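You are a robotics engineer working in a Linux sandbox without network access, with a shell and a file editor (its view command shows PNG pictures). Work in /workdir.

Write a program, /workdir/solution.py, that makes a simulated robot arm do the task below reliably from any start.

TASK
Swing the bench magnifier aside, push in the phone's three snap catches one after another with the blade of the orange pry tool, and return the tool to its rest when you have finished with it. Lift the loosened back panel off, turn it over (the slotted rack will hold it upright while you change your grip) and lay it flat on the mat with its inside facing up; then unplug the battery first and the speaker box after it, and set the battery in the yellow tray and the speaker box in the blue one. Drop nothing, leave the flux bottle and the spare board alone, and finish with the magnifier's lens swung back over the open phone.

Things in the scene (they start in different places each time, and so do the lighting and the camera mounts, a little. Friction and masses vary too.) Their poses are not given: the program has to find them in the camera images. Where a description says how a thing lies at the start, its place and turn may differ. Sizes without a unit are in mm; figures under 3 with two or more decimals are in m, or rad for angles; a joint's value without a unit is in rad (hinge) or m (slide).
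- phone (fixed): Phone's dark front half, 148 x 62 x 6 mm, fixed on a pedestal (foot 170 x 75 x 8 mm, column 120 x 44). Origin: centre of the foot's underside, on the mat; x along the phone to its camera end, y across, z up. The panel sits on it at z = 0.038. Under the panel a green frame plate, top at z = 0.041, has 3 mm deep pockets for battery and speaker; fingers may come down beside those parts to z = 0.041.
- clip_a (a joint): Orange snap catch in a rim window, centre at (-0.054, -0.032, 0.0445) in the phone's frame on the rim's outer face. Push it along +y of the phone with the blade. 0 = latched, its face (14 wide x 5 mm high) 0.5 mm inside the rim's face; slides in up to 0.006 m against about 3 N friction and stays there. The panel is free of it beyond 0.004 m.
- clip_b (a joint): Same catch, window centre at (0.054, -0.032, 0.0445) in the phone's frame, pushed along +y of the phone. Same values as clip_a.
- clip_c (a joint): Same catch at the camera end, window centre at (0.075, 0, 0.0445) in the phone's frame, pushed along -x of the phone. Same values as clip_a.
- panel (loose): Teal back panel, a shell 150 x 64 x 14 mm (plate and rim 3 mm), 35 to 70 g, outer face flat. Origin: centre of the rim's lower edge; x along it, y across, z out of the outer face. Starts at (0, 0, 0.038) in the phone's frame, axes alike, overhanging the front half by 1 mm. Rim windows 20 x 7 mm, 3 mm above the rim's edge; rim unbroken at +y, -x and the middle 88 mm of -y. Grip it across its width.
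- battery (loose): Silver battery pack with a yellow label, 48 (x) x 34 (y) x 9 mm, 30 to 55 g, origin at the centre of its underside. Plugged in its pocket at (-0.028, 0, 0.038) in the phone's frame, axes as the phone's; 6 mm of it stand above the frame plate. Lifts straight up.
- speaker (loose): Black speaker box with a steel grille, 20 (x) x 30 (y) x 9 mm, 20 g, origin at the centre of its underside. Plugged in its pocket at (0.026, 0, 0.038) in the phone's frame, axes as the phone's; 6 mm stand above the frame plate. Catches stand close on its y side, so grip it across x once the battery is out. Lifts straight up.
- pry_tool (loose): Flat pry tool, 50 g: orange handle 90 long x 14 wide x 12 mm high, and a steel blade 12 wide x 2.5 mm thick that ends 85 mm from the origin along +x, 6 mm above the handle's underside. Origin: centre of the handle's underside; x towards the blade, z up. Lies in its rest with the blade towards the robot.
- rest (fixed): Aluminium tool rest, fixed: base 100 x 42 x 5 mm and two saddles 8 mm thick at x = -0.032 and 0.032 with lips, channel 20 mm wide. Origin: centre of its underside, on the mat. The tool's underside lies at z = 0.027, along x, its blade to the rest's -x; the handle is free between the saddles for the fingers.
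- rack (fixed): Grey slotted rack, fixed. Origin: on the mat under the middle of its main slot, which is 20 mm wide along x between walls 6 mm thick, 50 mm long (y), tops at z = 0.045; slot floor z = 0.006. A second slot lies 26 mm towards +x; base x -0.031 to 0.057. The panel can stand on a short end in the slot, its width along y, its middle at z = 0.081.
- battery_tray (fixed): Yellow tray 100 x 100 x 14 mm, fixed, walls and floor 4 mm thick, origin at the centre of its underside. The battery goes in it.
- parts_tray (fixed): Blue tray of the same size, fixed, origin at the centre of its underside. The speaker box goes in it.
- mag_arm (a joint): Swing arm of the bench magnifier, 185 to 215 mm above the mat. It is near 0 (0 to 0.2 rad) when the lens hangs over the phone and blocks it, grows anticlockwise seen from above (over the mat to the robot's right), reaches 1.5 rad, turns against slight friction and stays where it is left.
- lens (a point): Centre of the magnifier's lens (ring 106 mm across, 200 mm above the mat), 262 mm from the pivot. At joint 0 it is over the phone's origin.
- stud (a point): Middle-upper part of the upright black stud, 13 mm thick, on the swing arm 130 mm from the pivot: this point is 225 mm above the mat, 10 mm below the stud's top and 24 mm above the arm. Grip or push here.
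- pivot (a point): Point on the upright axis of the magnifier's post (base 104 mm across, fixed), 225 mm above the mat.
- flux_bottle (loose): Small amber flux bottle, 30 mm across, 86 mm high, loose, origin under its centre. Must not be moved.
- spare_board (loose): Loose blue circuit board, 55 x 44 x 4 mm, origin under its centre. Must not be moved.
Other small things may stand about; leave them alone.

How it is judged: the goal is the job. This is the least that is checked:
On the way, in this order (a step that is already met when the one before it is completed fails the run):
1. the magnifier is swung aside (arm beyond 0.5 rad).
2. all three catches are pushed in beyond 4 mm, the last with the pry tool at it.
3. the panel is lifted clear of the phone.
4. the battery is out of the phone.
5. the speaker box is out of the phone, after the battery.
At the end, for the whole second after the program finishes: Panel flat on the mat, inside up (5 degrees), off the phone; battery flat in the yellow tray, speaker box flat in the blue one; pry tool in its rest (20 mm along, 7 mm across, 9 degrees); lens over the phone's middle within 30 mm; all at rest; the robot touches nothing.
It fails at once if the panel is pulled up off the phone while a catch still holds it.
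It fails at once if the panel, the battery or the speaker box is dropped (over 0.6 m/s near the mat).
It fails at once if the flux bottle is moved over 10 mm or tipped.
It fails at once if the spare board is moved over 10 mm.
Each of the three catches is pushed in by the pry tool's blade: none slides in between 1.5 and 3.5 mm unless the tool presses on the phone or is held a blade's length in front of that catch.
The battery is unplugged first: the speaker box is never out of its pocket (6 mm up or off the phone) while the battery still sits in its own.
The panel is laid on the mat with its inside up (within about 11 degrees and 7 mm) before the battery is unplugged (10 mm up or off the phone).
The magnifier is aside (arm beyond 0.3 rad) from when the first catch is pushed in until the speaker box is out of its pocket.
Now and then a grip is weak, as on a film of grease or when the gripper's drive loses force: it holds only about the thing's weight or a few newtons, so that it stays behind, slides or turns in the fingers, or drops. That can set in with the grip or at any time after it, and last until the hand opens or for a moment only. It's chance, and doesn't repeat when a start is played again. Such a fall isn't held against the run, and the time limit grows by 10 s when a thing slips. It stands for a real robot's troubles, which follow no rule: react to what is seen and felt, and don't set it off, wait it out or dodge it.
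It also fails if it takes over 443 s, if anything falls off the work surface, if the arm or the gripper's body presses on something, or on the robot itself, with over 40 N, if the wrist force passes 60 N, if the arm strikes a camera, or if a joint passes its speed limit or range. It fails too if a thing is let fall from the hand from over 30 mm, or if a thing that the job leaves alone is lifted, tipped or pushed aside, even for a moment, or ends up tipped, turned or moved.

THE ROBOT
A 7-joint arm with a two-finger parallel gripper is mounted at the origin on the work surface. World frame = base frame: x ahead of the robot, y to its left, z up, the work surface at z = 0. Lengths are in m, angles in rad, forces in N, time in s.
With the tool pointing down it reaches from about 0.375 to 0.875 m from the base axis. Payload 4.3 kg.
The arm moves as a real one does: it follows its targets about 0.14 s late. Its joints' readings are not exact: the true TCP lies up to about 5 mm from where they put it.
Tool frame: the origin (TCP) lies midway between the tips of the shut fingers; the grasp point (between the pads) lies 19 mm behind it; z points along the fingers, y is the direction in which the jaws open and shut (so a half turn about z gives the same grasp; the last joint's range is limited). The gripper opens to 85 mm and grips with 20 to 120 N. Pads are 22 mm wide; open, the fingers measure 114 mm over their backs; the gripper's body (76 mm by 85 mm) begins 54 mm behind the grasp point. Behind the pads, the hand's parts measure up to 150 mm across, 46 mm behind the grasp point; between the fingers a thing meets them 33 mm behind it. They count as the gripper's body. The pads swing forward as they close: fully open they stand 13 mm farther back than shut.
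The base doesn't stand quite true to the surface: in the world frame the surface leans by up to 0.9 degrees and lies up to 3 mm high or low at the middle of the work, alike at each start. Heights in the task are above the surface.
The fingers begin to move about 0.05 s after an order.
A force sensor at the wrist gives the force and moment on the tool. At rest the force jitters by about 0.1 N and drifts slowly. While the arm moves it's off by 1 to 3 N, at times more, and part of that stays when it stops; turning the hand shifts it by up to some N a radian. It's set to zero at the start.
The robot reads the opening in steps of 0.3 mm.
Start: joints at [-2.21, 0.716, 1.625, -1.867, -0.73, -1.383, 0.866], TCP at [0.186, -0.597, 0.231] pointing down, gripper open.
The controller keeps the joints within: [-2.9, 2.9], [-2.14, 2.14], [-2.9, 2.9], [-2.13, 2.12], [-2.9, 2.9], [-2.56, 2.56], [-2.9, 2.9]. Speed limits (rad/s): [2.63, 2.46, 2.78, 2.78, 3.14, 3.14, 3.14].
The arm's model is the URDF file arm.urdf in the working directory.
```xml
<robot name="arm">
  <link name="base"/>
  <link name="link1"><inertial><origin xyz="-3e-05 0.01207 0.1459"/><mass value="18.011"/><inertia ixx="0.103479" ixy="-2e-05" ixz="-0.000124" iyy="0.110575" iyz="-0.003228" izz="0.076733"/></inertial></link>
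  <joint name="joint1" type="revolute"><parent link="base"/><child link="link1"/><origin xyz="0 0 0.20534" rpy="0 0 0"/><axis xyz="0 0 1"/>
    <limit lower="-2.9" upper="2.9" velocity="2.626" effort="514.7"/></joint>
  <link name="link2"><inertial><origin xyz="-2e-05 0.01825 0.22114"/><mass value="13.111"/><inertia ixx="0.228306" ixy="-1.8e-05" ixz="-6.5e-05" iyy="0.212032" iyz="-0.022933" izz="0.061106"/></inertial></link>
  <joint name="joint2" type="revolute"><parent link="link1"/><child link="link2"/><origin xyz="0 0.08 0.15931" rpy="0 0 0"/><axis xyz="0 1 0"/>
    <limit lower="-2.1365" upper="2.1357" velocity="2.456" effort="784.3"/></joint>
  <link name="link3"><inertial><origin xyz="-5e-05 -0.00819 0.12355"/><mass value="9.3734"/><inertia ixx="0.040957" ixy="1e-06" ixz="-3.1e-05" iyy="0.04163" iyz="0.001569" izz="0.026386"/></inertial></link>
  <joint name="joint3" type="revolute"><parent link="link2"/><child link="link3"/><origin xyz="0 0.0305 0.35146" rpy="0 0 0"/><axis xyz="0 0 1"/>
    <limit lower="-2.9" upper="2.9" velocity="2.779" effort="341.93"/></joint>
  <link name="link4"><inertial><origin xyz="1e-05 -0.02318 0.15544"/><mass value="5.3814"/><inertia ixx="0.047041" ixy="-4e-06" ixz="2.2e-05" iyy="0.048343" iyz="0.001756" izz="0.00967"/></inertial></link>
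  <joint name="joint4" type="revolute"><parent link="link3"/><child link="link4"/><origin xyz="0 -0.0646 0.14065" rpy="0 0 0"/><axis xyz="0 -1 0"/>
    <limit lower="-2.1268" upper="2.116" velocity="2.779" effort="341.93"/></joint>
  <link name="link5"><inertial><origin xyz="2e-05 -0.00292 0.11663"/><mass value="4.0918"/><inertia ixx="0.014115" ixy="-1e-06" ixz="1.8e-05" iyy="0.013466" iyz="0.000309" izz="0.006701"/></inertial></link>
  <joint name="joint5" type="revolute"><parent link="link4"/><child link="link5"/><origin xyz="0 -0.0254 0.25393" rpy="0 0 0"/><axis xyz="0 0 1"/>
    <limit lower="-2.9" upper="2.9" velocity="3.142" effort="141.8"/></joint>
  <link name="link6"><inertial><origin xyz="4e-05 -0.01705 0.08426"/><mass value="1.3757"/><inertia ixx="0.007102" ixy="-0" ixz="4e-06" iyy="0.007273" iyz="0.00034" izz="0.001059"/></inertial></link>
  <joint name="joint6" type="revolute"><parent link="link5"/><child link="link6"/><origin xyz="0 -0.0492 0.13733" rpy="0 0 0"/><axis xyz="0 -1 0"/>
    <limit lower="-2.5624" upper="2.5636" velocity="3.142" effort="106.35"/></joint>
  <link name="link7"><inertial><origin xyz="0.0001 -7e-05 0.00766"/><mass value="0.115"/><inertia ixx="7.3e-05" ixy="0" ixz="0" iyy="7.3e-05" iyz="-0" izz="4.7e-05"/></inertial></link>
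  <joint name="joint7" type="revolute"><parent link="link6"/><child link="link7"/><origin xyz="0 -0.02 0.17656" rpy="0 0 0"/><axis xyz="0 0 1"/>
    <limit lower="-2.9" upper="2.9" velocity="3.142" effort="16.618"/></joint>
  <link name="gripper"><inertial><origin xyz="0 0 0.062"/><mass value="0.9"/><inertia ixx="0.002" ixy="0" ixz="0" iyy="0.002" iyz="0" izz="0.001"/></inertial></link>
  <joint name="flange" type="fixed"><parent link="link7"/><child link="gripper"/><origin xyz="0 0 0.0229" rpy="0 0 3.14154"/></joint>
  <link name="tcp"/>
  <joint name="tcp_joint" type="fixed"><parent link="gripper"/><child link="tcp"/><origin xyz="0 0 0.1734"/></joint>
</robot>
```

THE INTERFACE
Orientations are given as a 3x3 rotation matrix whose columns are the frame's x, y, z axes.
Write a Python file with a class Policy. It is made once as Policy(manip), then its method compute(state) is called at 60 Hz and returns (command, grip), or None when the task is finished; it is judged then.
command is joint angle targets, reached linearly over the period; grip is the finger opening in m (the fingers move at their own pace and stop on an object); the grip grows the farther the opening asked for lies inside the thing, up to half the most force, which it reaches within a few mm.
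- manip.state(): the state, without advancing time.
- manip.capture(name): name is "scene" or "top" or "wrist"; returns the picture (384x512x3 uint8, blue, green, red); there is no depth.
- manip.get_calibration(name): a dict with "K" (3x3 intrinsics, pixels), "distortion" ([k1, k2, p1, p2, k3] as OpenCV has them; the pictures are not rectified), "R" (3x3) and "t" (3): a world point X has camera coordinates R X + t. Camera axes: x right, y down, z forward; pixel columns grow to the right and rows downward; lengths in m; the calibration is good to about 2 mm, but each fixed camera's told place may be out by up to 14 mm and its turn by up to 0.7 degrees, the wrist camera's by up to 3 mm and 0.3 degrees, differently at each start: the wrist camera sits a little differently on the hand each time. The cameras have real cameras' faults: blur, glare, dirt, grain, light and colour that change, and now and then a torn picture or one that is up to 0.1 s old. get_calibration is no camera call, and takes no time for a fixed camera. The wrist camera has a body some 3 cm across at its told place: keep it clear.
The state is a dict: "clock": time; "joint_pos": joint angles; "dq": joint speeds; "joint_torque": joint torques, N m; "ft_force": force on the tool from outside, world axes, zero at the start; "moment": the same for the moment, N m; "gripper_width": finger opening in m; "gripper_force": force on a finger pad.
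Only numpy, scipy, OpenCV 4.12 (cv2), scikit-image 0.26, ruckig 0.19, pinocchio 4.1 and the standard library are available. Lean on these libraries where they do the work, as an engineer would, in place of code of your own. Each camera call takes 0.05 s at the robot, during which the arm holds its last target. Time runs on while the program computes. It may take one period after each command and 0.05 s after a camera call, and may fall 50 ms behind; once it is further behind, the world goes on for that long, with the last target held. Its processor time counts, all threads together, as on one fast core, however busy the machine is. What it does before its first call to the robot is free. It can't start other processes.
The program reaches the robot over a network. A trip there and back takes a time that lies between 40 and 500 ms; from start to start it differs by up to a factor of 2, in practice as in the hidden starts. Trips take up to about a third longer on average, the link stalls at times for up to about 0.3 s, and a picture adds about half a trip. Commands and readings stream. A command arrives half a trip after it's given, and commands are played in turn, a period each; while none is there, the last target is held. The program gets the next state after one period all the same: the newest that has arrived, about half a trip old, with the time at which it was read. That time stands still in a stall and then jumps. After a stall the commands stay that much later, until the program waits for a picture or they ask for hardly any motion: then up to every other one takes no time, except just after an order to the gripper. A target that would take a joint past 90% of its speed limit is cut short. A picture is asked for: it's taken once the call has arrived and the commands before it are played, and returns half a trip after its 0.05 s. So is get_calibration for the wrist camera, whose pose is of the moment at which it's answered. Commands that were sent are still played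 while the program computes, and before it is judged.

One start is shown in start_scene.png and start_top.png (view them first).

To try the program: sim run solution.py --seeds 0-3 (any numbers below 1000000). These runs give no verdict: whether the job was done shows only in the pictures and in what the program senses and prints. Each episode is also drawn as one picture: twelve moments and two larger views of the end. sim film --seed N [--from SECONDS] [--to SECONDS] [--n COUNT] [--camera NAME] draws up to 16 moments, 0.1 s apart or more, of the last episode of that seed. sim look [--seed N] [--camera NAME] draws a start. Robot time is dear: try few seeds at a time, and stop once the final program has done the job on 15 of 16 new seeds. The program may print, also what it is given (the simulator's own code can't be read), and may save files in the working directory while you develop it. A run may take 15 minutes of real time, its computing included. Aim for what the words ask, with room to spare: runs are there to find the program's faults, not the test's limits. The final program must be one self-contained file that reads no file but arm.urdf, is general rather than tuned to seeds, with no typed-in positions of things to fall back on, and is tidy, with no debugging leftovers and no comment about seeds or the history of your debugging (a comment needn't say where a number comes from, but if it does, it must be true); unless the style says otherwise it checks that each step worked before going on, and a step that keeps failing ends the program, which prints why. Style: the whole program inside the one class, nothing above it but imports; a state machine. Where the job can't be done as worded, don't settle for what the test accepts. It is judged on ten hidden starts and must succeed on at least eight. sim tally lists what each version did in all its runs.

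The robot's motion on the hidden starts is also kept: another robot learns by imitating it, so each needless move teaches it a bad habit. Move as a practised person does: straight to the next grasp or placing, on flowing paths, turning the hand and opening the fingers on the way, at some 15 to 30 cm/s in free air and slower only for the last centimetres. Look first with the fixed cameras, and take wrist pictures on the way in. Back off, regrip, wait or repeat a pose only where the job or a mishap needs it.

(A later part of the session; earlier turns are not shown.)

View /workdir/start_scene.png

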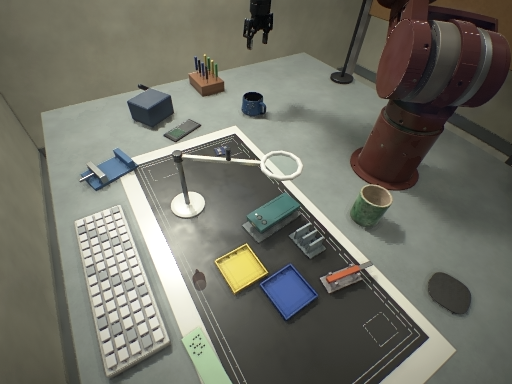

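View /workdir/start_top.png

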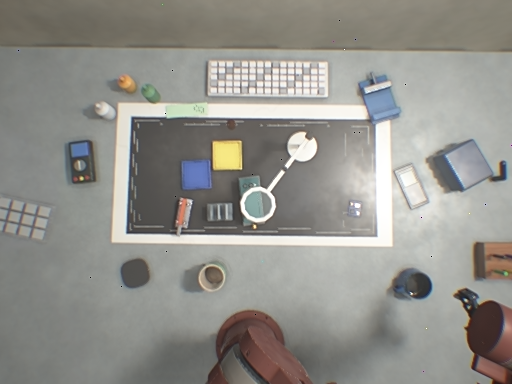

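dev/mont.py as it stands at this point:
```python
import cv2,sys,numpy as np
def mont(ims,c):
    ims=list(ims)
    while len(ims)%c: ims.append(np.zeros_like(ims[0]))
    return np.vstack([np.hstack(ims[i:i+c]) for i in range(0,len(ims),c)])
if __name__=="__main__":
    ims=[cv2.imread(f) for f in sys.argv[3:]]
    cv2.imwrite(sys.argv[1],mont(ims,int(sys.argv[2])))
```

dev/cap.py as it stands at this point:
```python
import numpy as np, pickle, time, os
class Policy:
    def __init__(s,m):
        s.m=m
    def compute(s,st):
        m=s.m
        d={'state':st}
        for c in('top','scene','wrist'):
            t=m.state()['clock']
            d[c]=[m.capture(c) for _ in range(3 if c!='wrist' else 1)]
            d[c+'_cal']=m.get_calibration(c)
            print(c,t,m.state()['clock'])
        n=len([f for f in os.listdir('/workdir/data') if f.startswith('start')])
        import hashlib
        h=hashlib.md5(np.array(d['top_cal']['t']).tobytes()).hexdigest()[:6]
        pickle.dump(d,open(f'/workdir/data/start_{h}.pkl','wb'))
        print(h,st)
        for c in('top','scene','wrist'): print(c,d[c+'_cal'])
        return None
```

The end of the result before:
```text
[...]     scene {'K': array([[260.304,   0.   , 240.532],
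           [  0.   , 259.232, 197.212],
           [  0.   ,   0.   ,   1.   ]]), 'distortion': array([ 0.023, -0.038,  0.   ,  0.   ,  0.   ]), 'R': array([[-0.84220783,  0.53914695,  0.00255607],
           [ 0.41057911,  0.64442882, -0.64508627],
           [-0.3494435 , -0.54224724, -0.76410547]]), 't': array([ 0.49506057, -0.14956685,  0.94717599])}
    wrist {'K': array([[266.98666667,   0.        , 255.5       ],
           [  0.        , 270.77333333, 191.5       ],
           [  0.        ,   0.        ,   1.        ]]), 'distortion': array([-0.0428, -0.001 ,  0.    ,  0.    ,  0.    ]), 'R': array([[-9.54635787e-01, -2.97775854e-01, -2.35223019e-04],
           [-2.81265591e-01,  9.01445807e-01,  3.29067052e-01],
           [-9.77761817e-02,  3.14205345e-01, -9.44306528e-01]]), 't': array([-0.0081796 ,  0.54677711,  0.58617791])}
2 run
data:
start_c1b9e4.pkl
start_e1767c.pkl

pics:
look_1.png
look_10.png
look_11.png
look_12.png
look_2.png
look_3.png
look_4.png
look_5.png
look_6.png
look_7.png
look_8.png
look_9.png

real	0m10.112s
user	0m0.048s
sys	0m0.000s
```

```bash
cd /workdir; mv data/start_e1767c.pkl data/s0.pkl; mv data/start_c1b9e4.pkl data/s1.pkl; cat > dev/cap.py <<'E'
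import numpy as np, pickle, hashlib
class Policy:
    def __init__(s,m):
        s.m=m
    def compute(s,st):
        m=s.m
        d={'state':st}
        for c in('top','scene'):
            d[c]=[m.capture(c) for _ in range(2)]
            d[c+'_cal']=m.get_calibration(c)
        h=hashlib.md5(np.array(d['top_cal']['t']).tobytes()).hexdigest()[:6]
        pickle.dump(d,open(f'/workdir/data/start_{h}.pkl','wb'))
        print('ID',h)
        return None
E
sim run dev/cap.py --seeds 2-23 > dev/cap.log; python - <<'E'
import re,os
t=open('/workdir/dev/cap.log').read()
for s,T,h in re.findall(r'seed (\d+): ran \(([\d.]+) s.*?ID (\w+)',t,re.S):
    os.rename(f'/workdir/data/start_{h}.pkl',f'/workdir/data/s{s}.pkl'); print(s,T)
E
cd dev; python - <<'E'
import pickle,cv2,numpy as np
from mont import mont
ims=[]
for s in range(24):
    d=pickle.load(open(f'../data/s{s}.pkl','rb'))
    im=cv2.resize(d['top'][0][90:270,100:410],None,fx=2,fy=2,interpolation=cv2.INTER_CUBIC)
    cv2.putText(im,str(s),(5,20),0,.7,(0,0,255),2); ims.append(im)
cv2.imwrite('m.png',mont(ims[:12],3));cv2.imwrite('m2.png',mont(ims[12:],3))
E
```

View /workdir/dev/m.png

View /workdir/dev/m2.png

```text
2 3.39
3 3.68
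4 3.53
5 3.87
6 3.15
7 2.88
8 3.76
9 3.83
10 3.4
11 3.0
12 3.03
13 2.96
14 4.03
15 3.38
16 3.68
17 4.09
18 3.62
19 2.99
20 4.2
21 3.74
22 2.99
23 3.94
```

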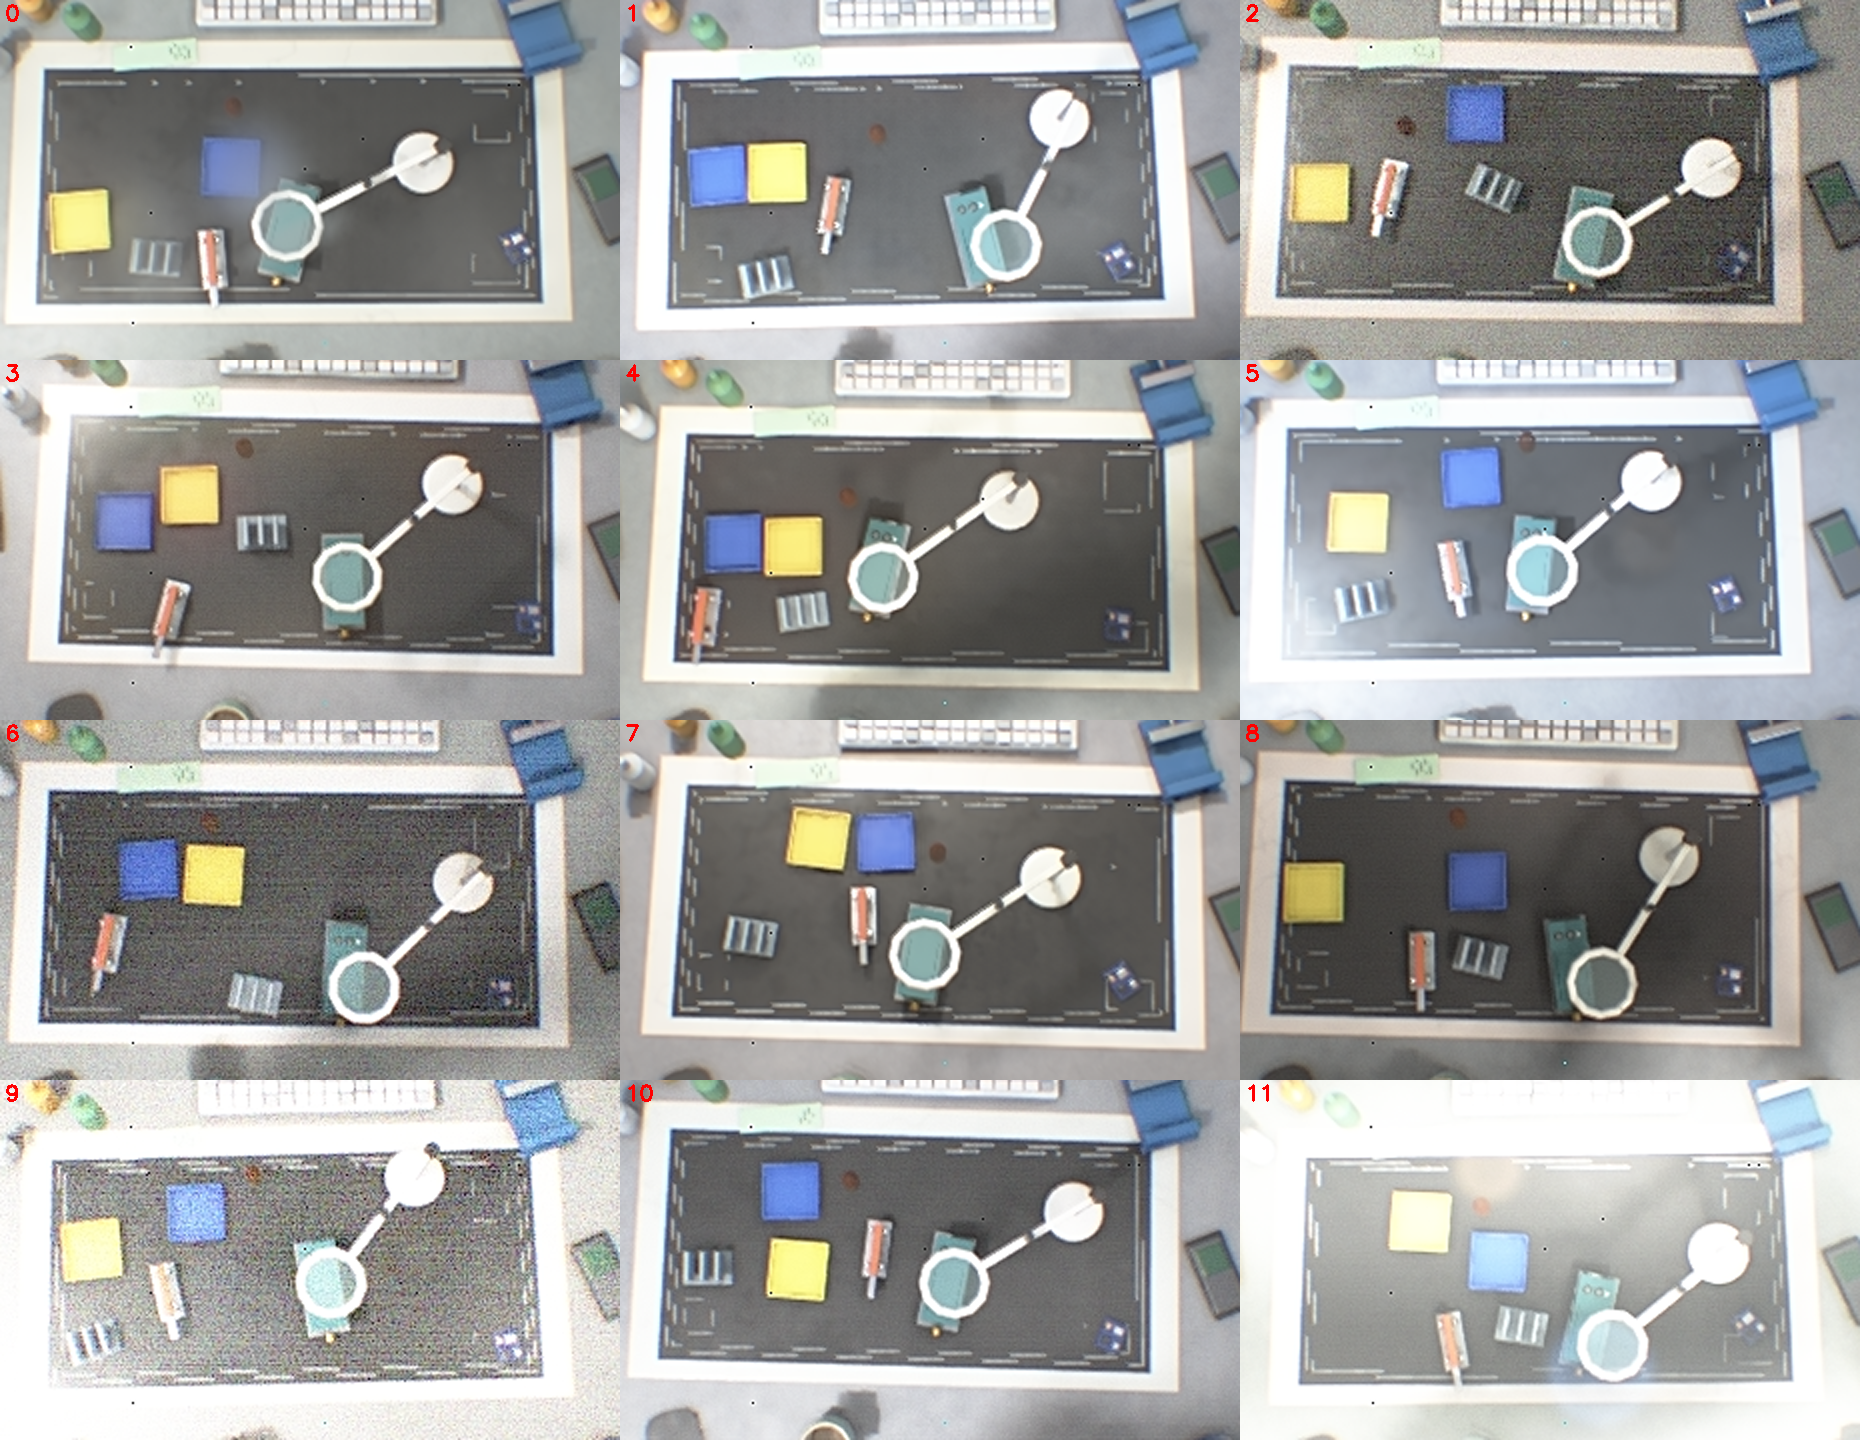

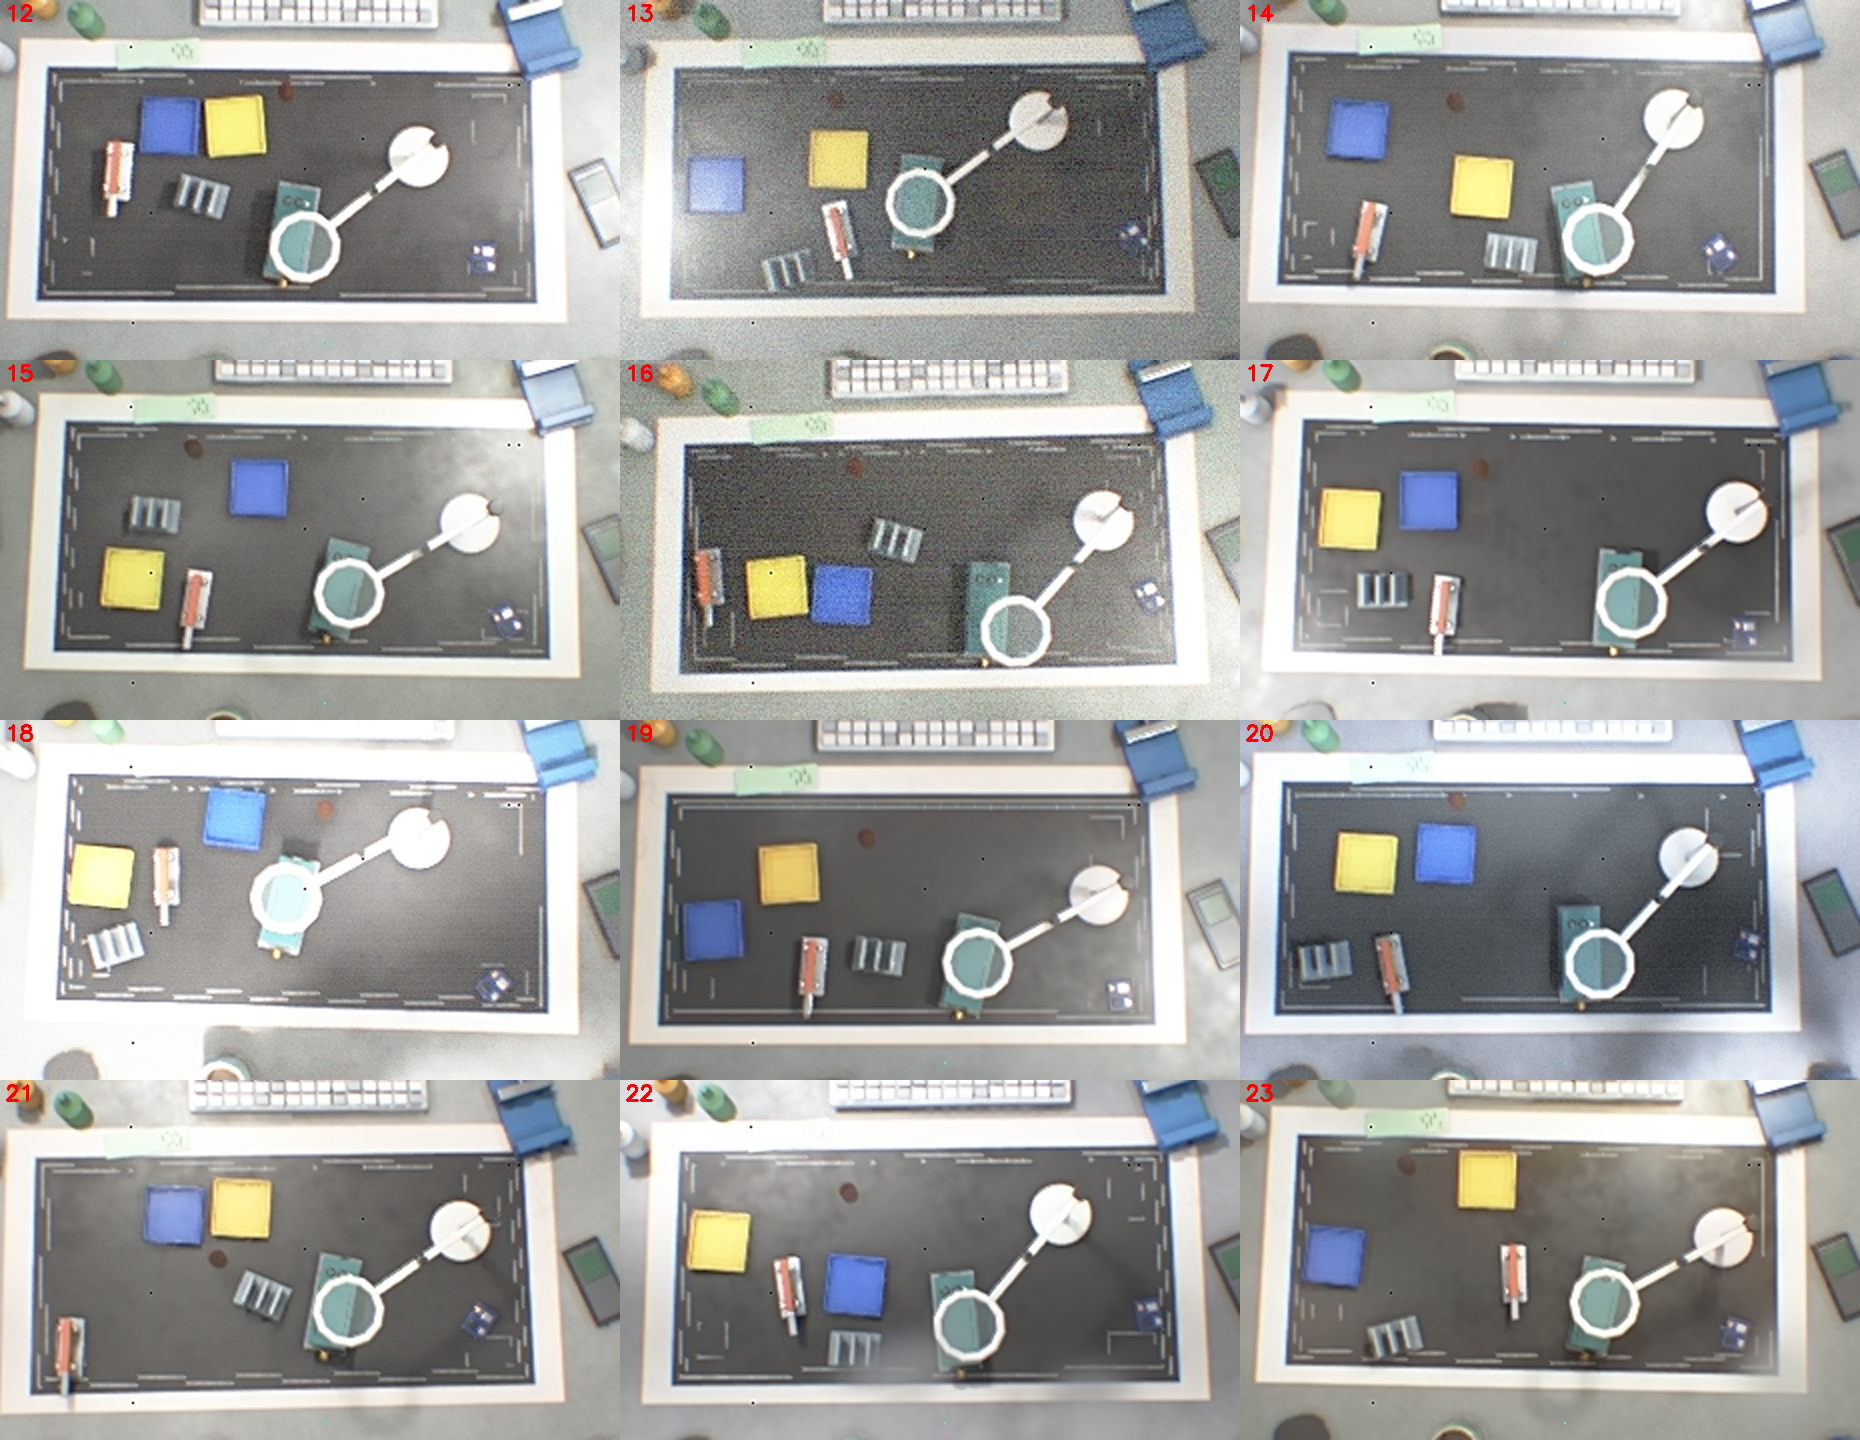

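```bash
cd /workdir/dev; python - <<'E'
import pickle,cv2,numpy as np
from mont import mont
ims=[]
for s in range(24):
    d=pickle.load(open(f'../data/s{s}.pkl','rb'))
    im=cv2.resize(d['scene'][0][110:380,120:430],None,fx=2,fy=2,interpolation=cv2.INTER_CUBIC)
    cv2.putText(im,str(s),(5,20),0,.7,(0,0,255),2); ims.append(im)
cv2.imwrite('m.png',mont(ims[:9],3));cv2.imwrite('m2.png',mont(ims[9:18],3))
for s in range(24):
    d=pickle.load(open(f'../data/s{s}.pkl','rb'))
    print(s,[np.round(-d[c]['R'].T@d[c]['t'],3) for c in('top_cal','scene_cal')])
E
```

View /workdir/dev/m.png

View /workdir/dev/m2.png

```text
0 [array([ 0.441, -0.029,  1.393]), array([0.803, 0.362, 0.672])]
1 [array([ 0.414, -0.015,  1.407]), array([0.809, 0.343, 0.626])]
2 [array([ 0.432, -0.002,  1.422]), array([0.82 , 0.375, 0.65 ])]
3 [array([ 0.444, -0.018,  1.421]), array([0.822, 0.361, 0.652])]
4 [array([ 0.417, -0.029,  1.407]), array([0.818, 0.384, 0.658])]
5 [array([ 0.428, -0.006,  1.397]), array([0.813, 0.355, 0.655])]
6 [array([ 0.452, -0.03 ,  1.406]), array([0.806, 0.363, 0.663])]
7 [array([ 0.409, -0.029,  1.393]), array([0.795, 0.352, 0.628])]
8 [array([ 0.45 , -0.013,  1.41 ]), array([0.841, 0.366, 0.628])]
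9 [array([ 0.434, -0.014,  1.416]), array([0.806, 0.374, 0.641])]
10 [array([ 0.456, -0.032,  1.419]), array([0.806, 0.374, 0.654])]
11 [array([ 0.421, -0.026,  1.421]), array([0.796, 0.381, 0.651])]
12 [array([ 0.434, -0.01 ,  1.401]), array([0.808, 0.374, 0.66 ])]
13 [array([ 0.452, -0.018,  1.421]), array([0.823, 0.369, 0.657])]
14 [array([ 0.448, -0.011,  1.409]), array([0.819, 0.358, 0.647])]
15 [array([ 0.43 , -0.015,  1.419]), array([0.802, 0.339, 0.635])]
16 [array([ 0.423, -0.04 ,  1.414]), array([0.83 , 0.365, 0.633])]
17 [array([ 0.452, -0.003,  1.399]), array([0.82 , 0.356, 0.655])]
18 [array([ 0.441, -0.036,  1.407]), array([0.816, 0.369, 0.63 ])]
19 [array([ 0.456, -0.021,  1.406]), array([0.83 , 0.365, 0.642])]
20 [array([ 4.510e-01, -1.000e-03,  1.423e+00]), array([0.813, 0.349, 0.671])]
21 [array([ 4.500e-01, -1.000e-03,  1.407e+00]), array([0.802, 0.342, 0.674])]
22 [array([ 0.417, -0.033,  1.39 ]), array([0.811, 0.386, 0.658])]
23 [array([ 0.44 , -0.02 ,  1.423]), array([0.805, 0.371, 0.644])]
```

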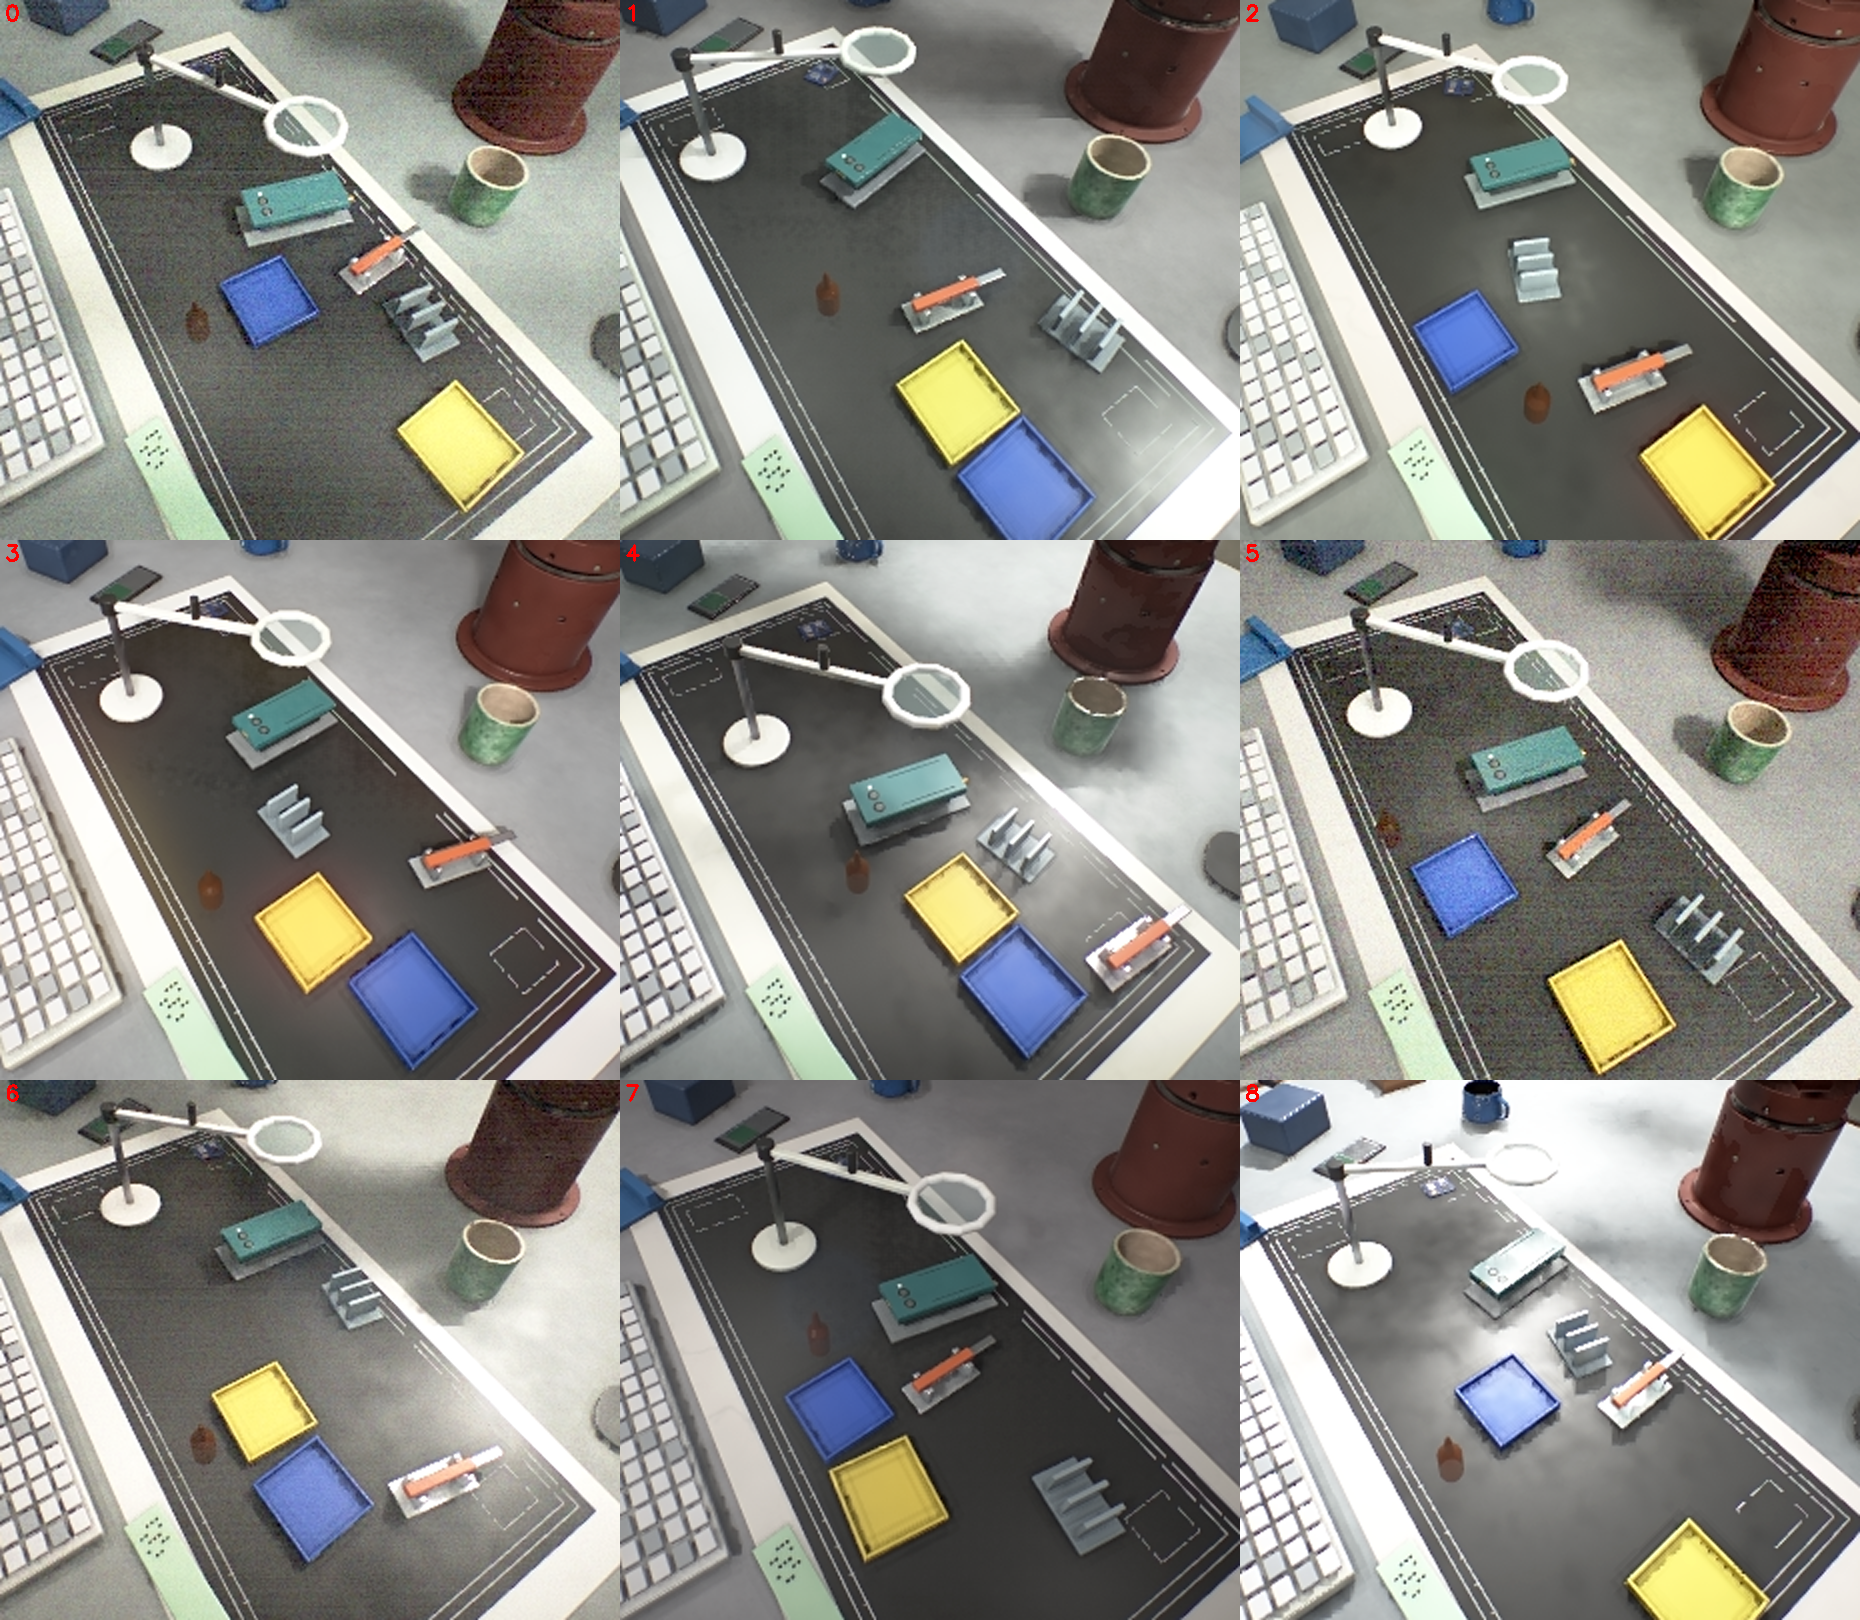

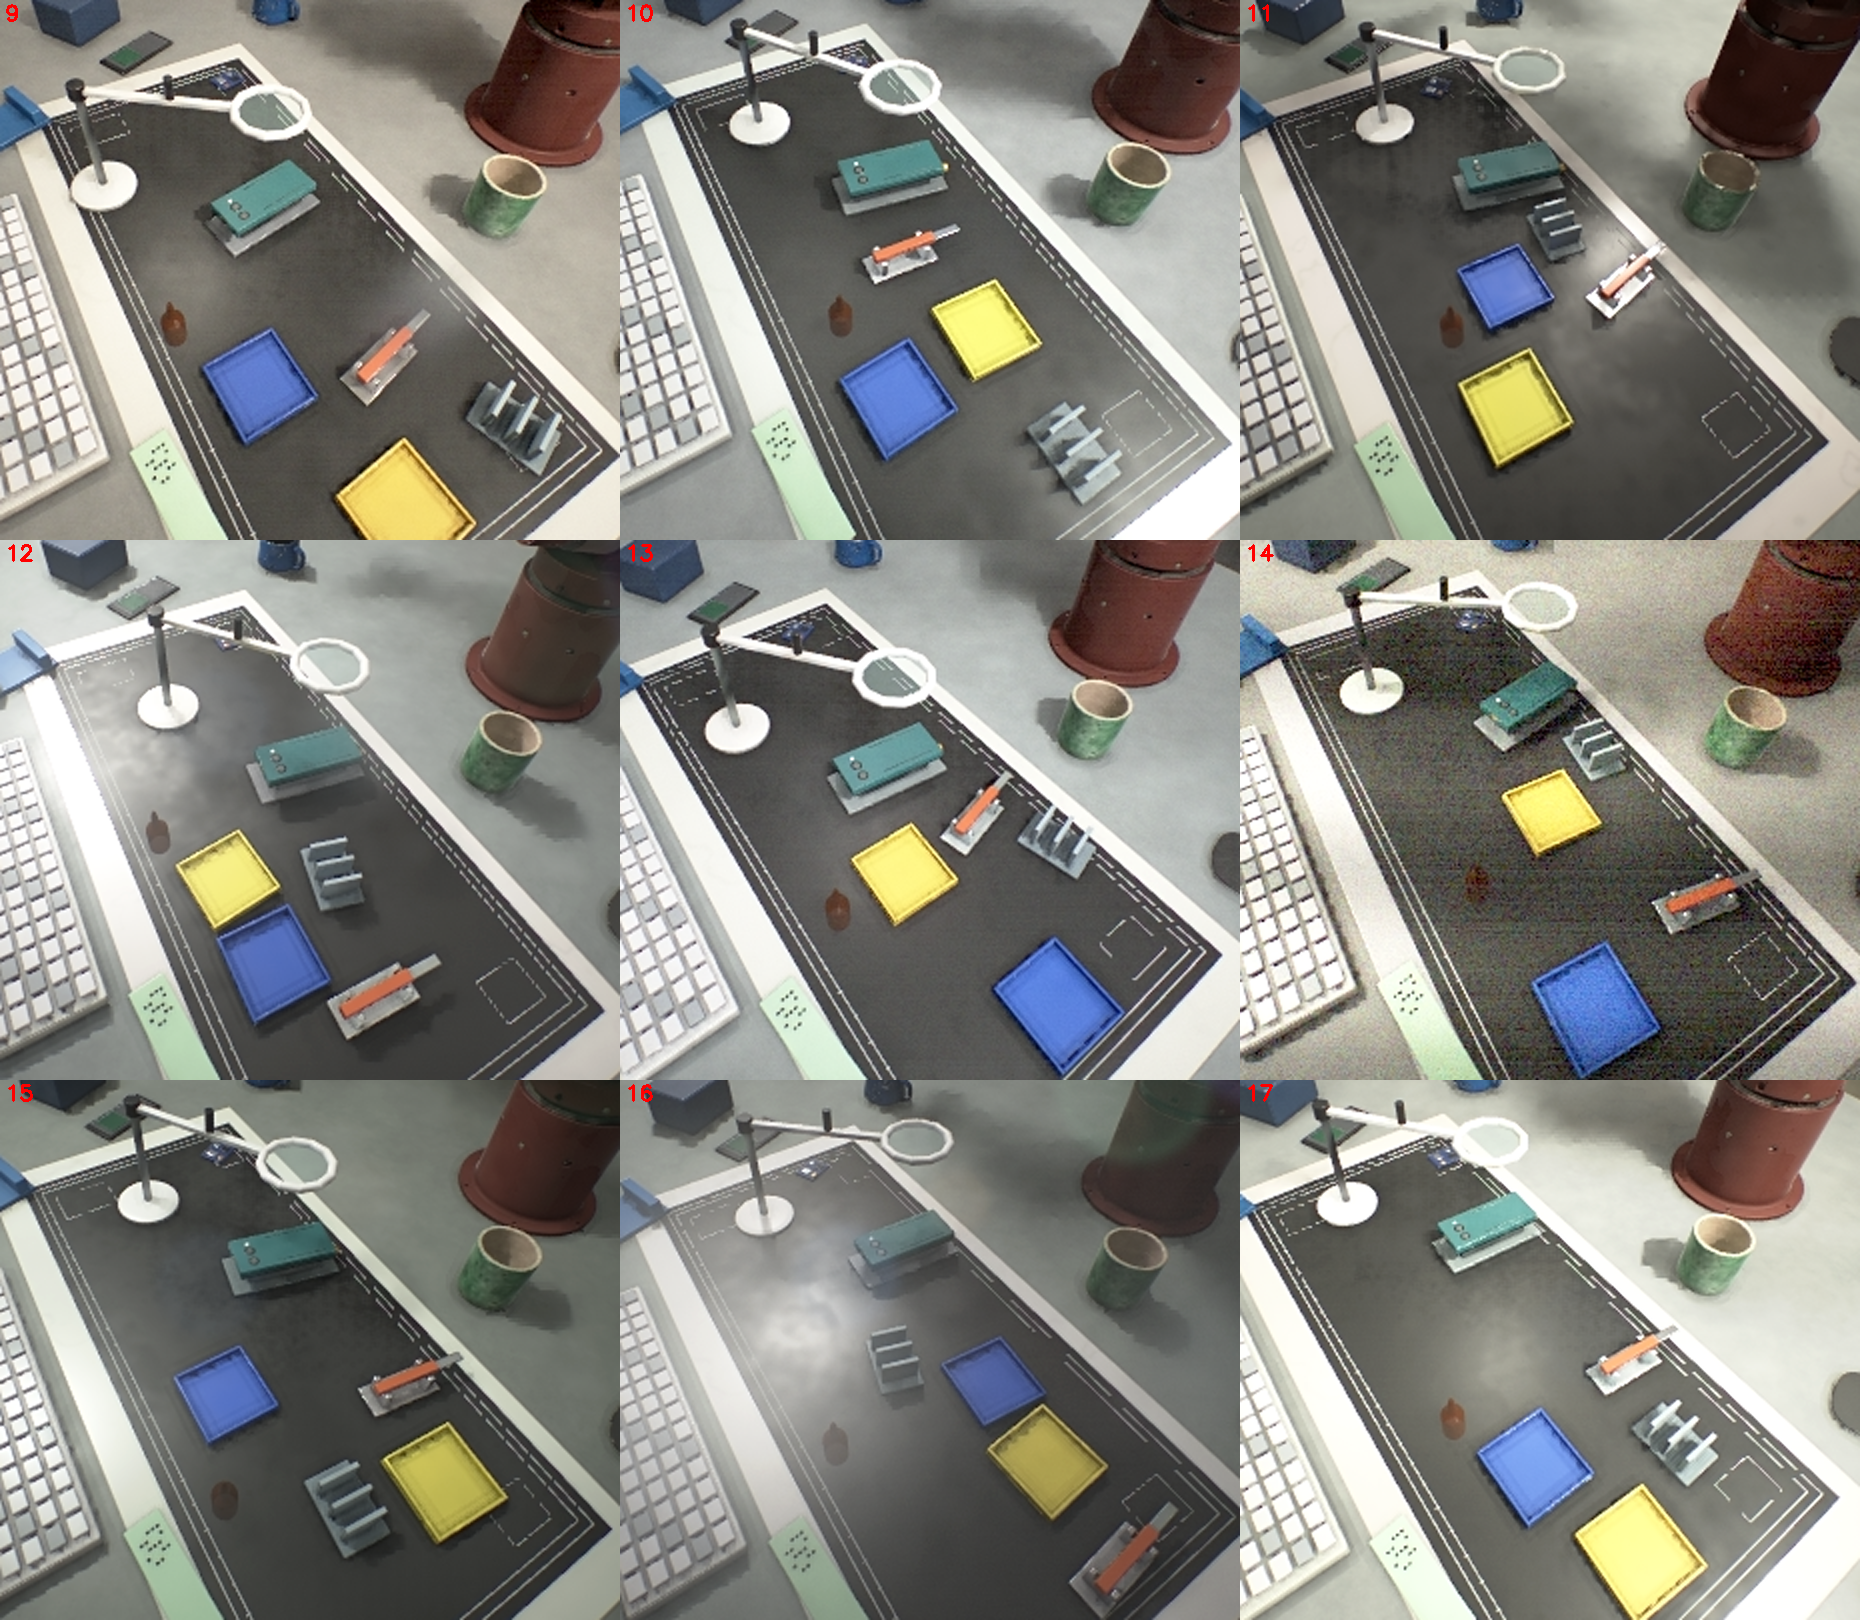

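```bash
cd /workdir/dev; cat > kin.py <<'E'
import pinocchio as pin,numpy as np,pickle
np.set_printoptions(precision=3,suppress=True,linewidth=150)
m=pin.buildModelFromUrdf('../arm.urdf');d=m.createData();f=m.getFrameId('tcp')
def fk(q):
    pin.framesForwardKinematics(m,d,q);return d.oMf[f].homogeneous.copy()
D=pickle.load(open('../data/s0.pkl','rb'))
q=D['state']['joint_pos'];T=fk(q);print(T)
c=D['wrist_cal'];C=np.eye(4);C[:3,:3]=c['R'];C[:3,3]=c['t']
np.set_printoptions(precision=5)
print(np.linalg.inv(T)@np.linalg.inv(C))
D=pickle.load(open('../data/s1.pkl','rb'))
q=D['state']['joint_pos'];T=fk(q)
c=D['wrist_cal'];C=np.eye(4);C[:3,:3]=c['R'];C[:3,3]=c['t']
print(np.linalg.inv(T)@np.linalg.inv(C))
print([d.oMi[i].translation for i in range(8)])
print(fk(np.array([0,.3,0,-1.7,0,-(np.pi-2.0),0])))
print([d.oMi[i].translation for i in range(8)])
import cv2
cv2.imwrite('m.png',np.hstack([cv2.resize(pickle.load(open(f'../data/s{i}.pkl','rb'))['wrist'][0],None,fx=2,fy=2,interpolation=cv2.INTER_CUBIC) for i in (0,1)]))
E
python kin.py
```

View /workdir/dev/m.png

```text
[[ 0.297 -0.955  0.     0.186]
 [-0.955 -0.297  0.001 -0.597]
 [-0.001 -0.    -1.     0.231]
 [ 0.     0.     0.     1.   ]]
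[[ 0.00055 -0.94454 -0.32839  0.08434]
 [ 1.       0.00051  0.00022  0.0078 ]
 [-0.00004 -0.32839  0.94454 -0.14276]
 [ 0.       0.       0.       1.     ]]
[[ 0.00054 -0.94454 -0.32839  0.08434]
 [ 1.       0.0005   0.00023  0.0078 ]
 [-0.00005 -0.32839  0.94454 -0.14276]
 [ 0.       0.       0.       1.     ]]
[array([0., 0., 0.]), array([0.     , 0.     , 0.20534]), array([ 0.06419, -0.04775,  0.36465]), array([-0.04907, -0.25109,  0.62976]), array([-0.13045, -0.36628,  0.6935 ]), array([ 0.0887 , -0.48028,  0.62945]), array([ 0.19351, -0.57844,  0.60378]), array([ 0.18567, -0.5967 ,  0.42721])]
[[ 1.       0.00005  0.       0.5012 ]
 [ 0.00005 -1.       0.      -0.0487 ]
 [ 0.       0.      -1.       0.2991 ]
 [ 0.       0.       0.       1.     ]]
[array([0., 0., 0.]), array([0.     , 0.     , 0.20534]), array([0.     , 0.08   , 0.36465]), array([0.10386, 0.1105 , 0.70041]), array([0.14543, 0.0459 , 0.83478]), array([0.37633, 0.0205 , 0.72911]), array([ 0.5012 , -0.0287 ,  0.67196]), array([ 0.5012, -0.0487,  0.4954])]
```

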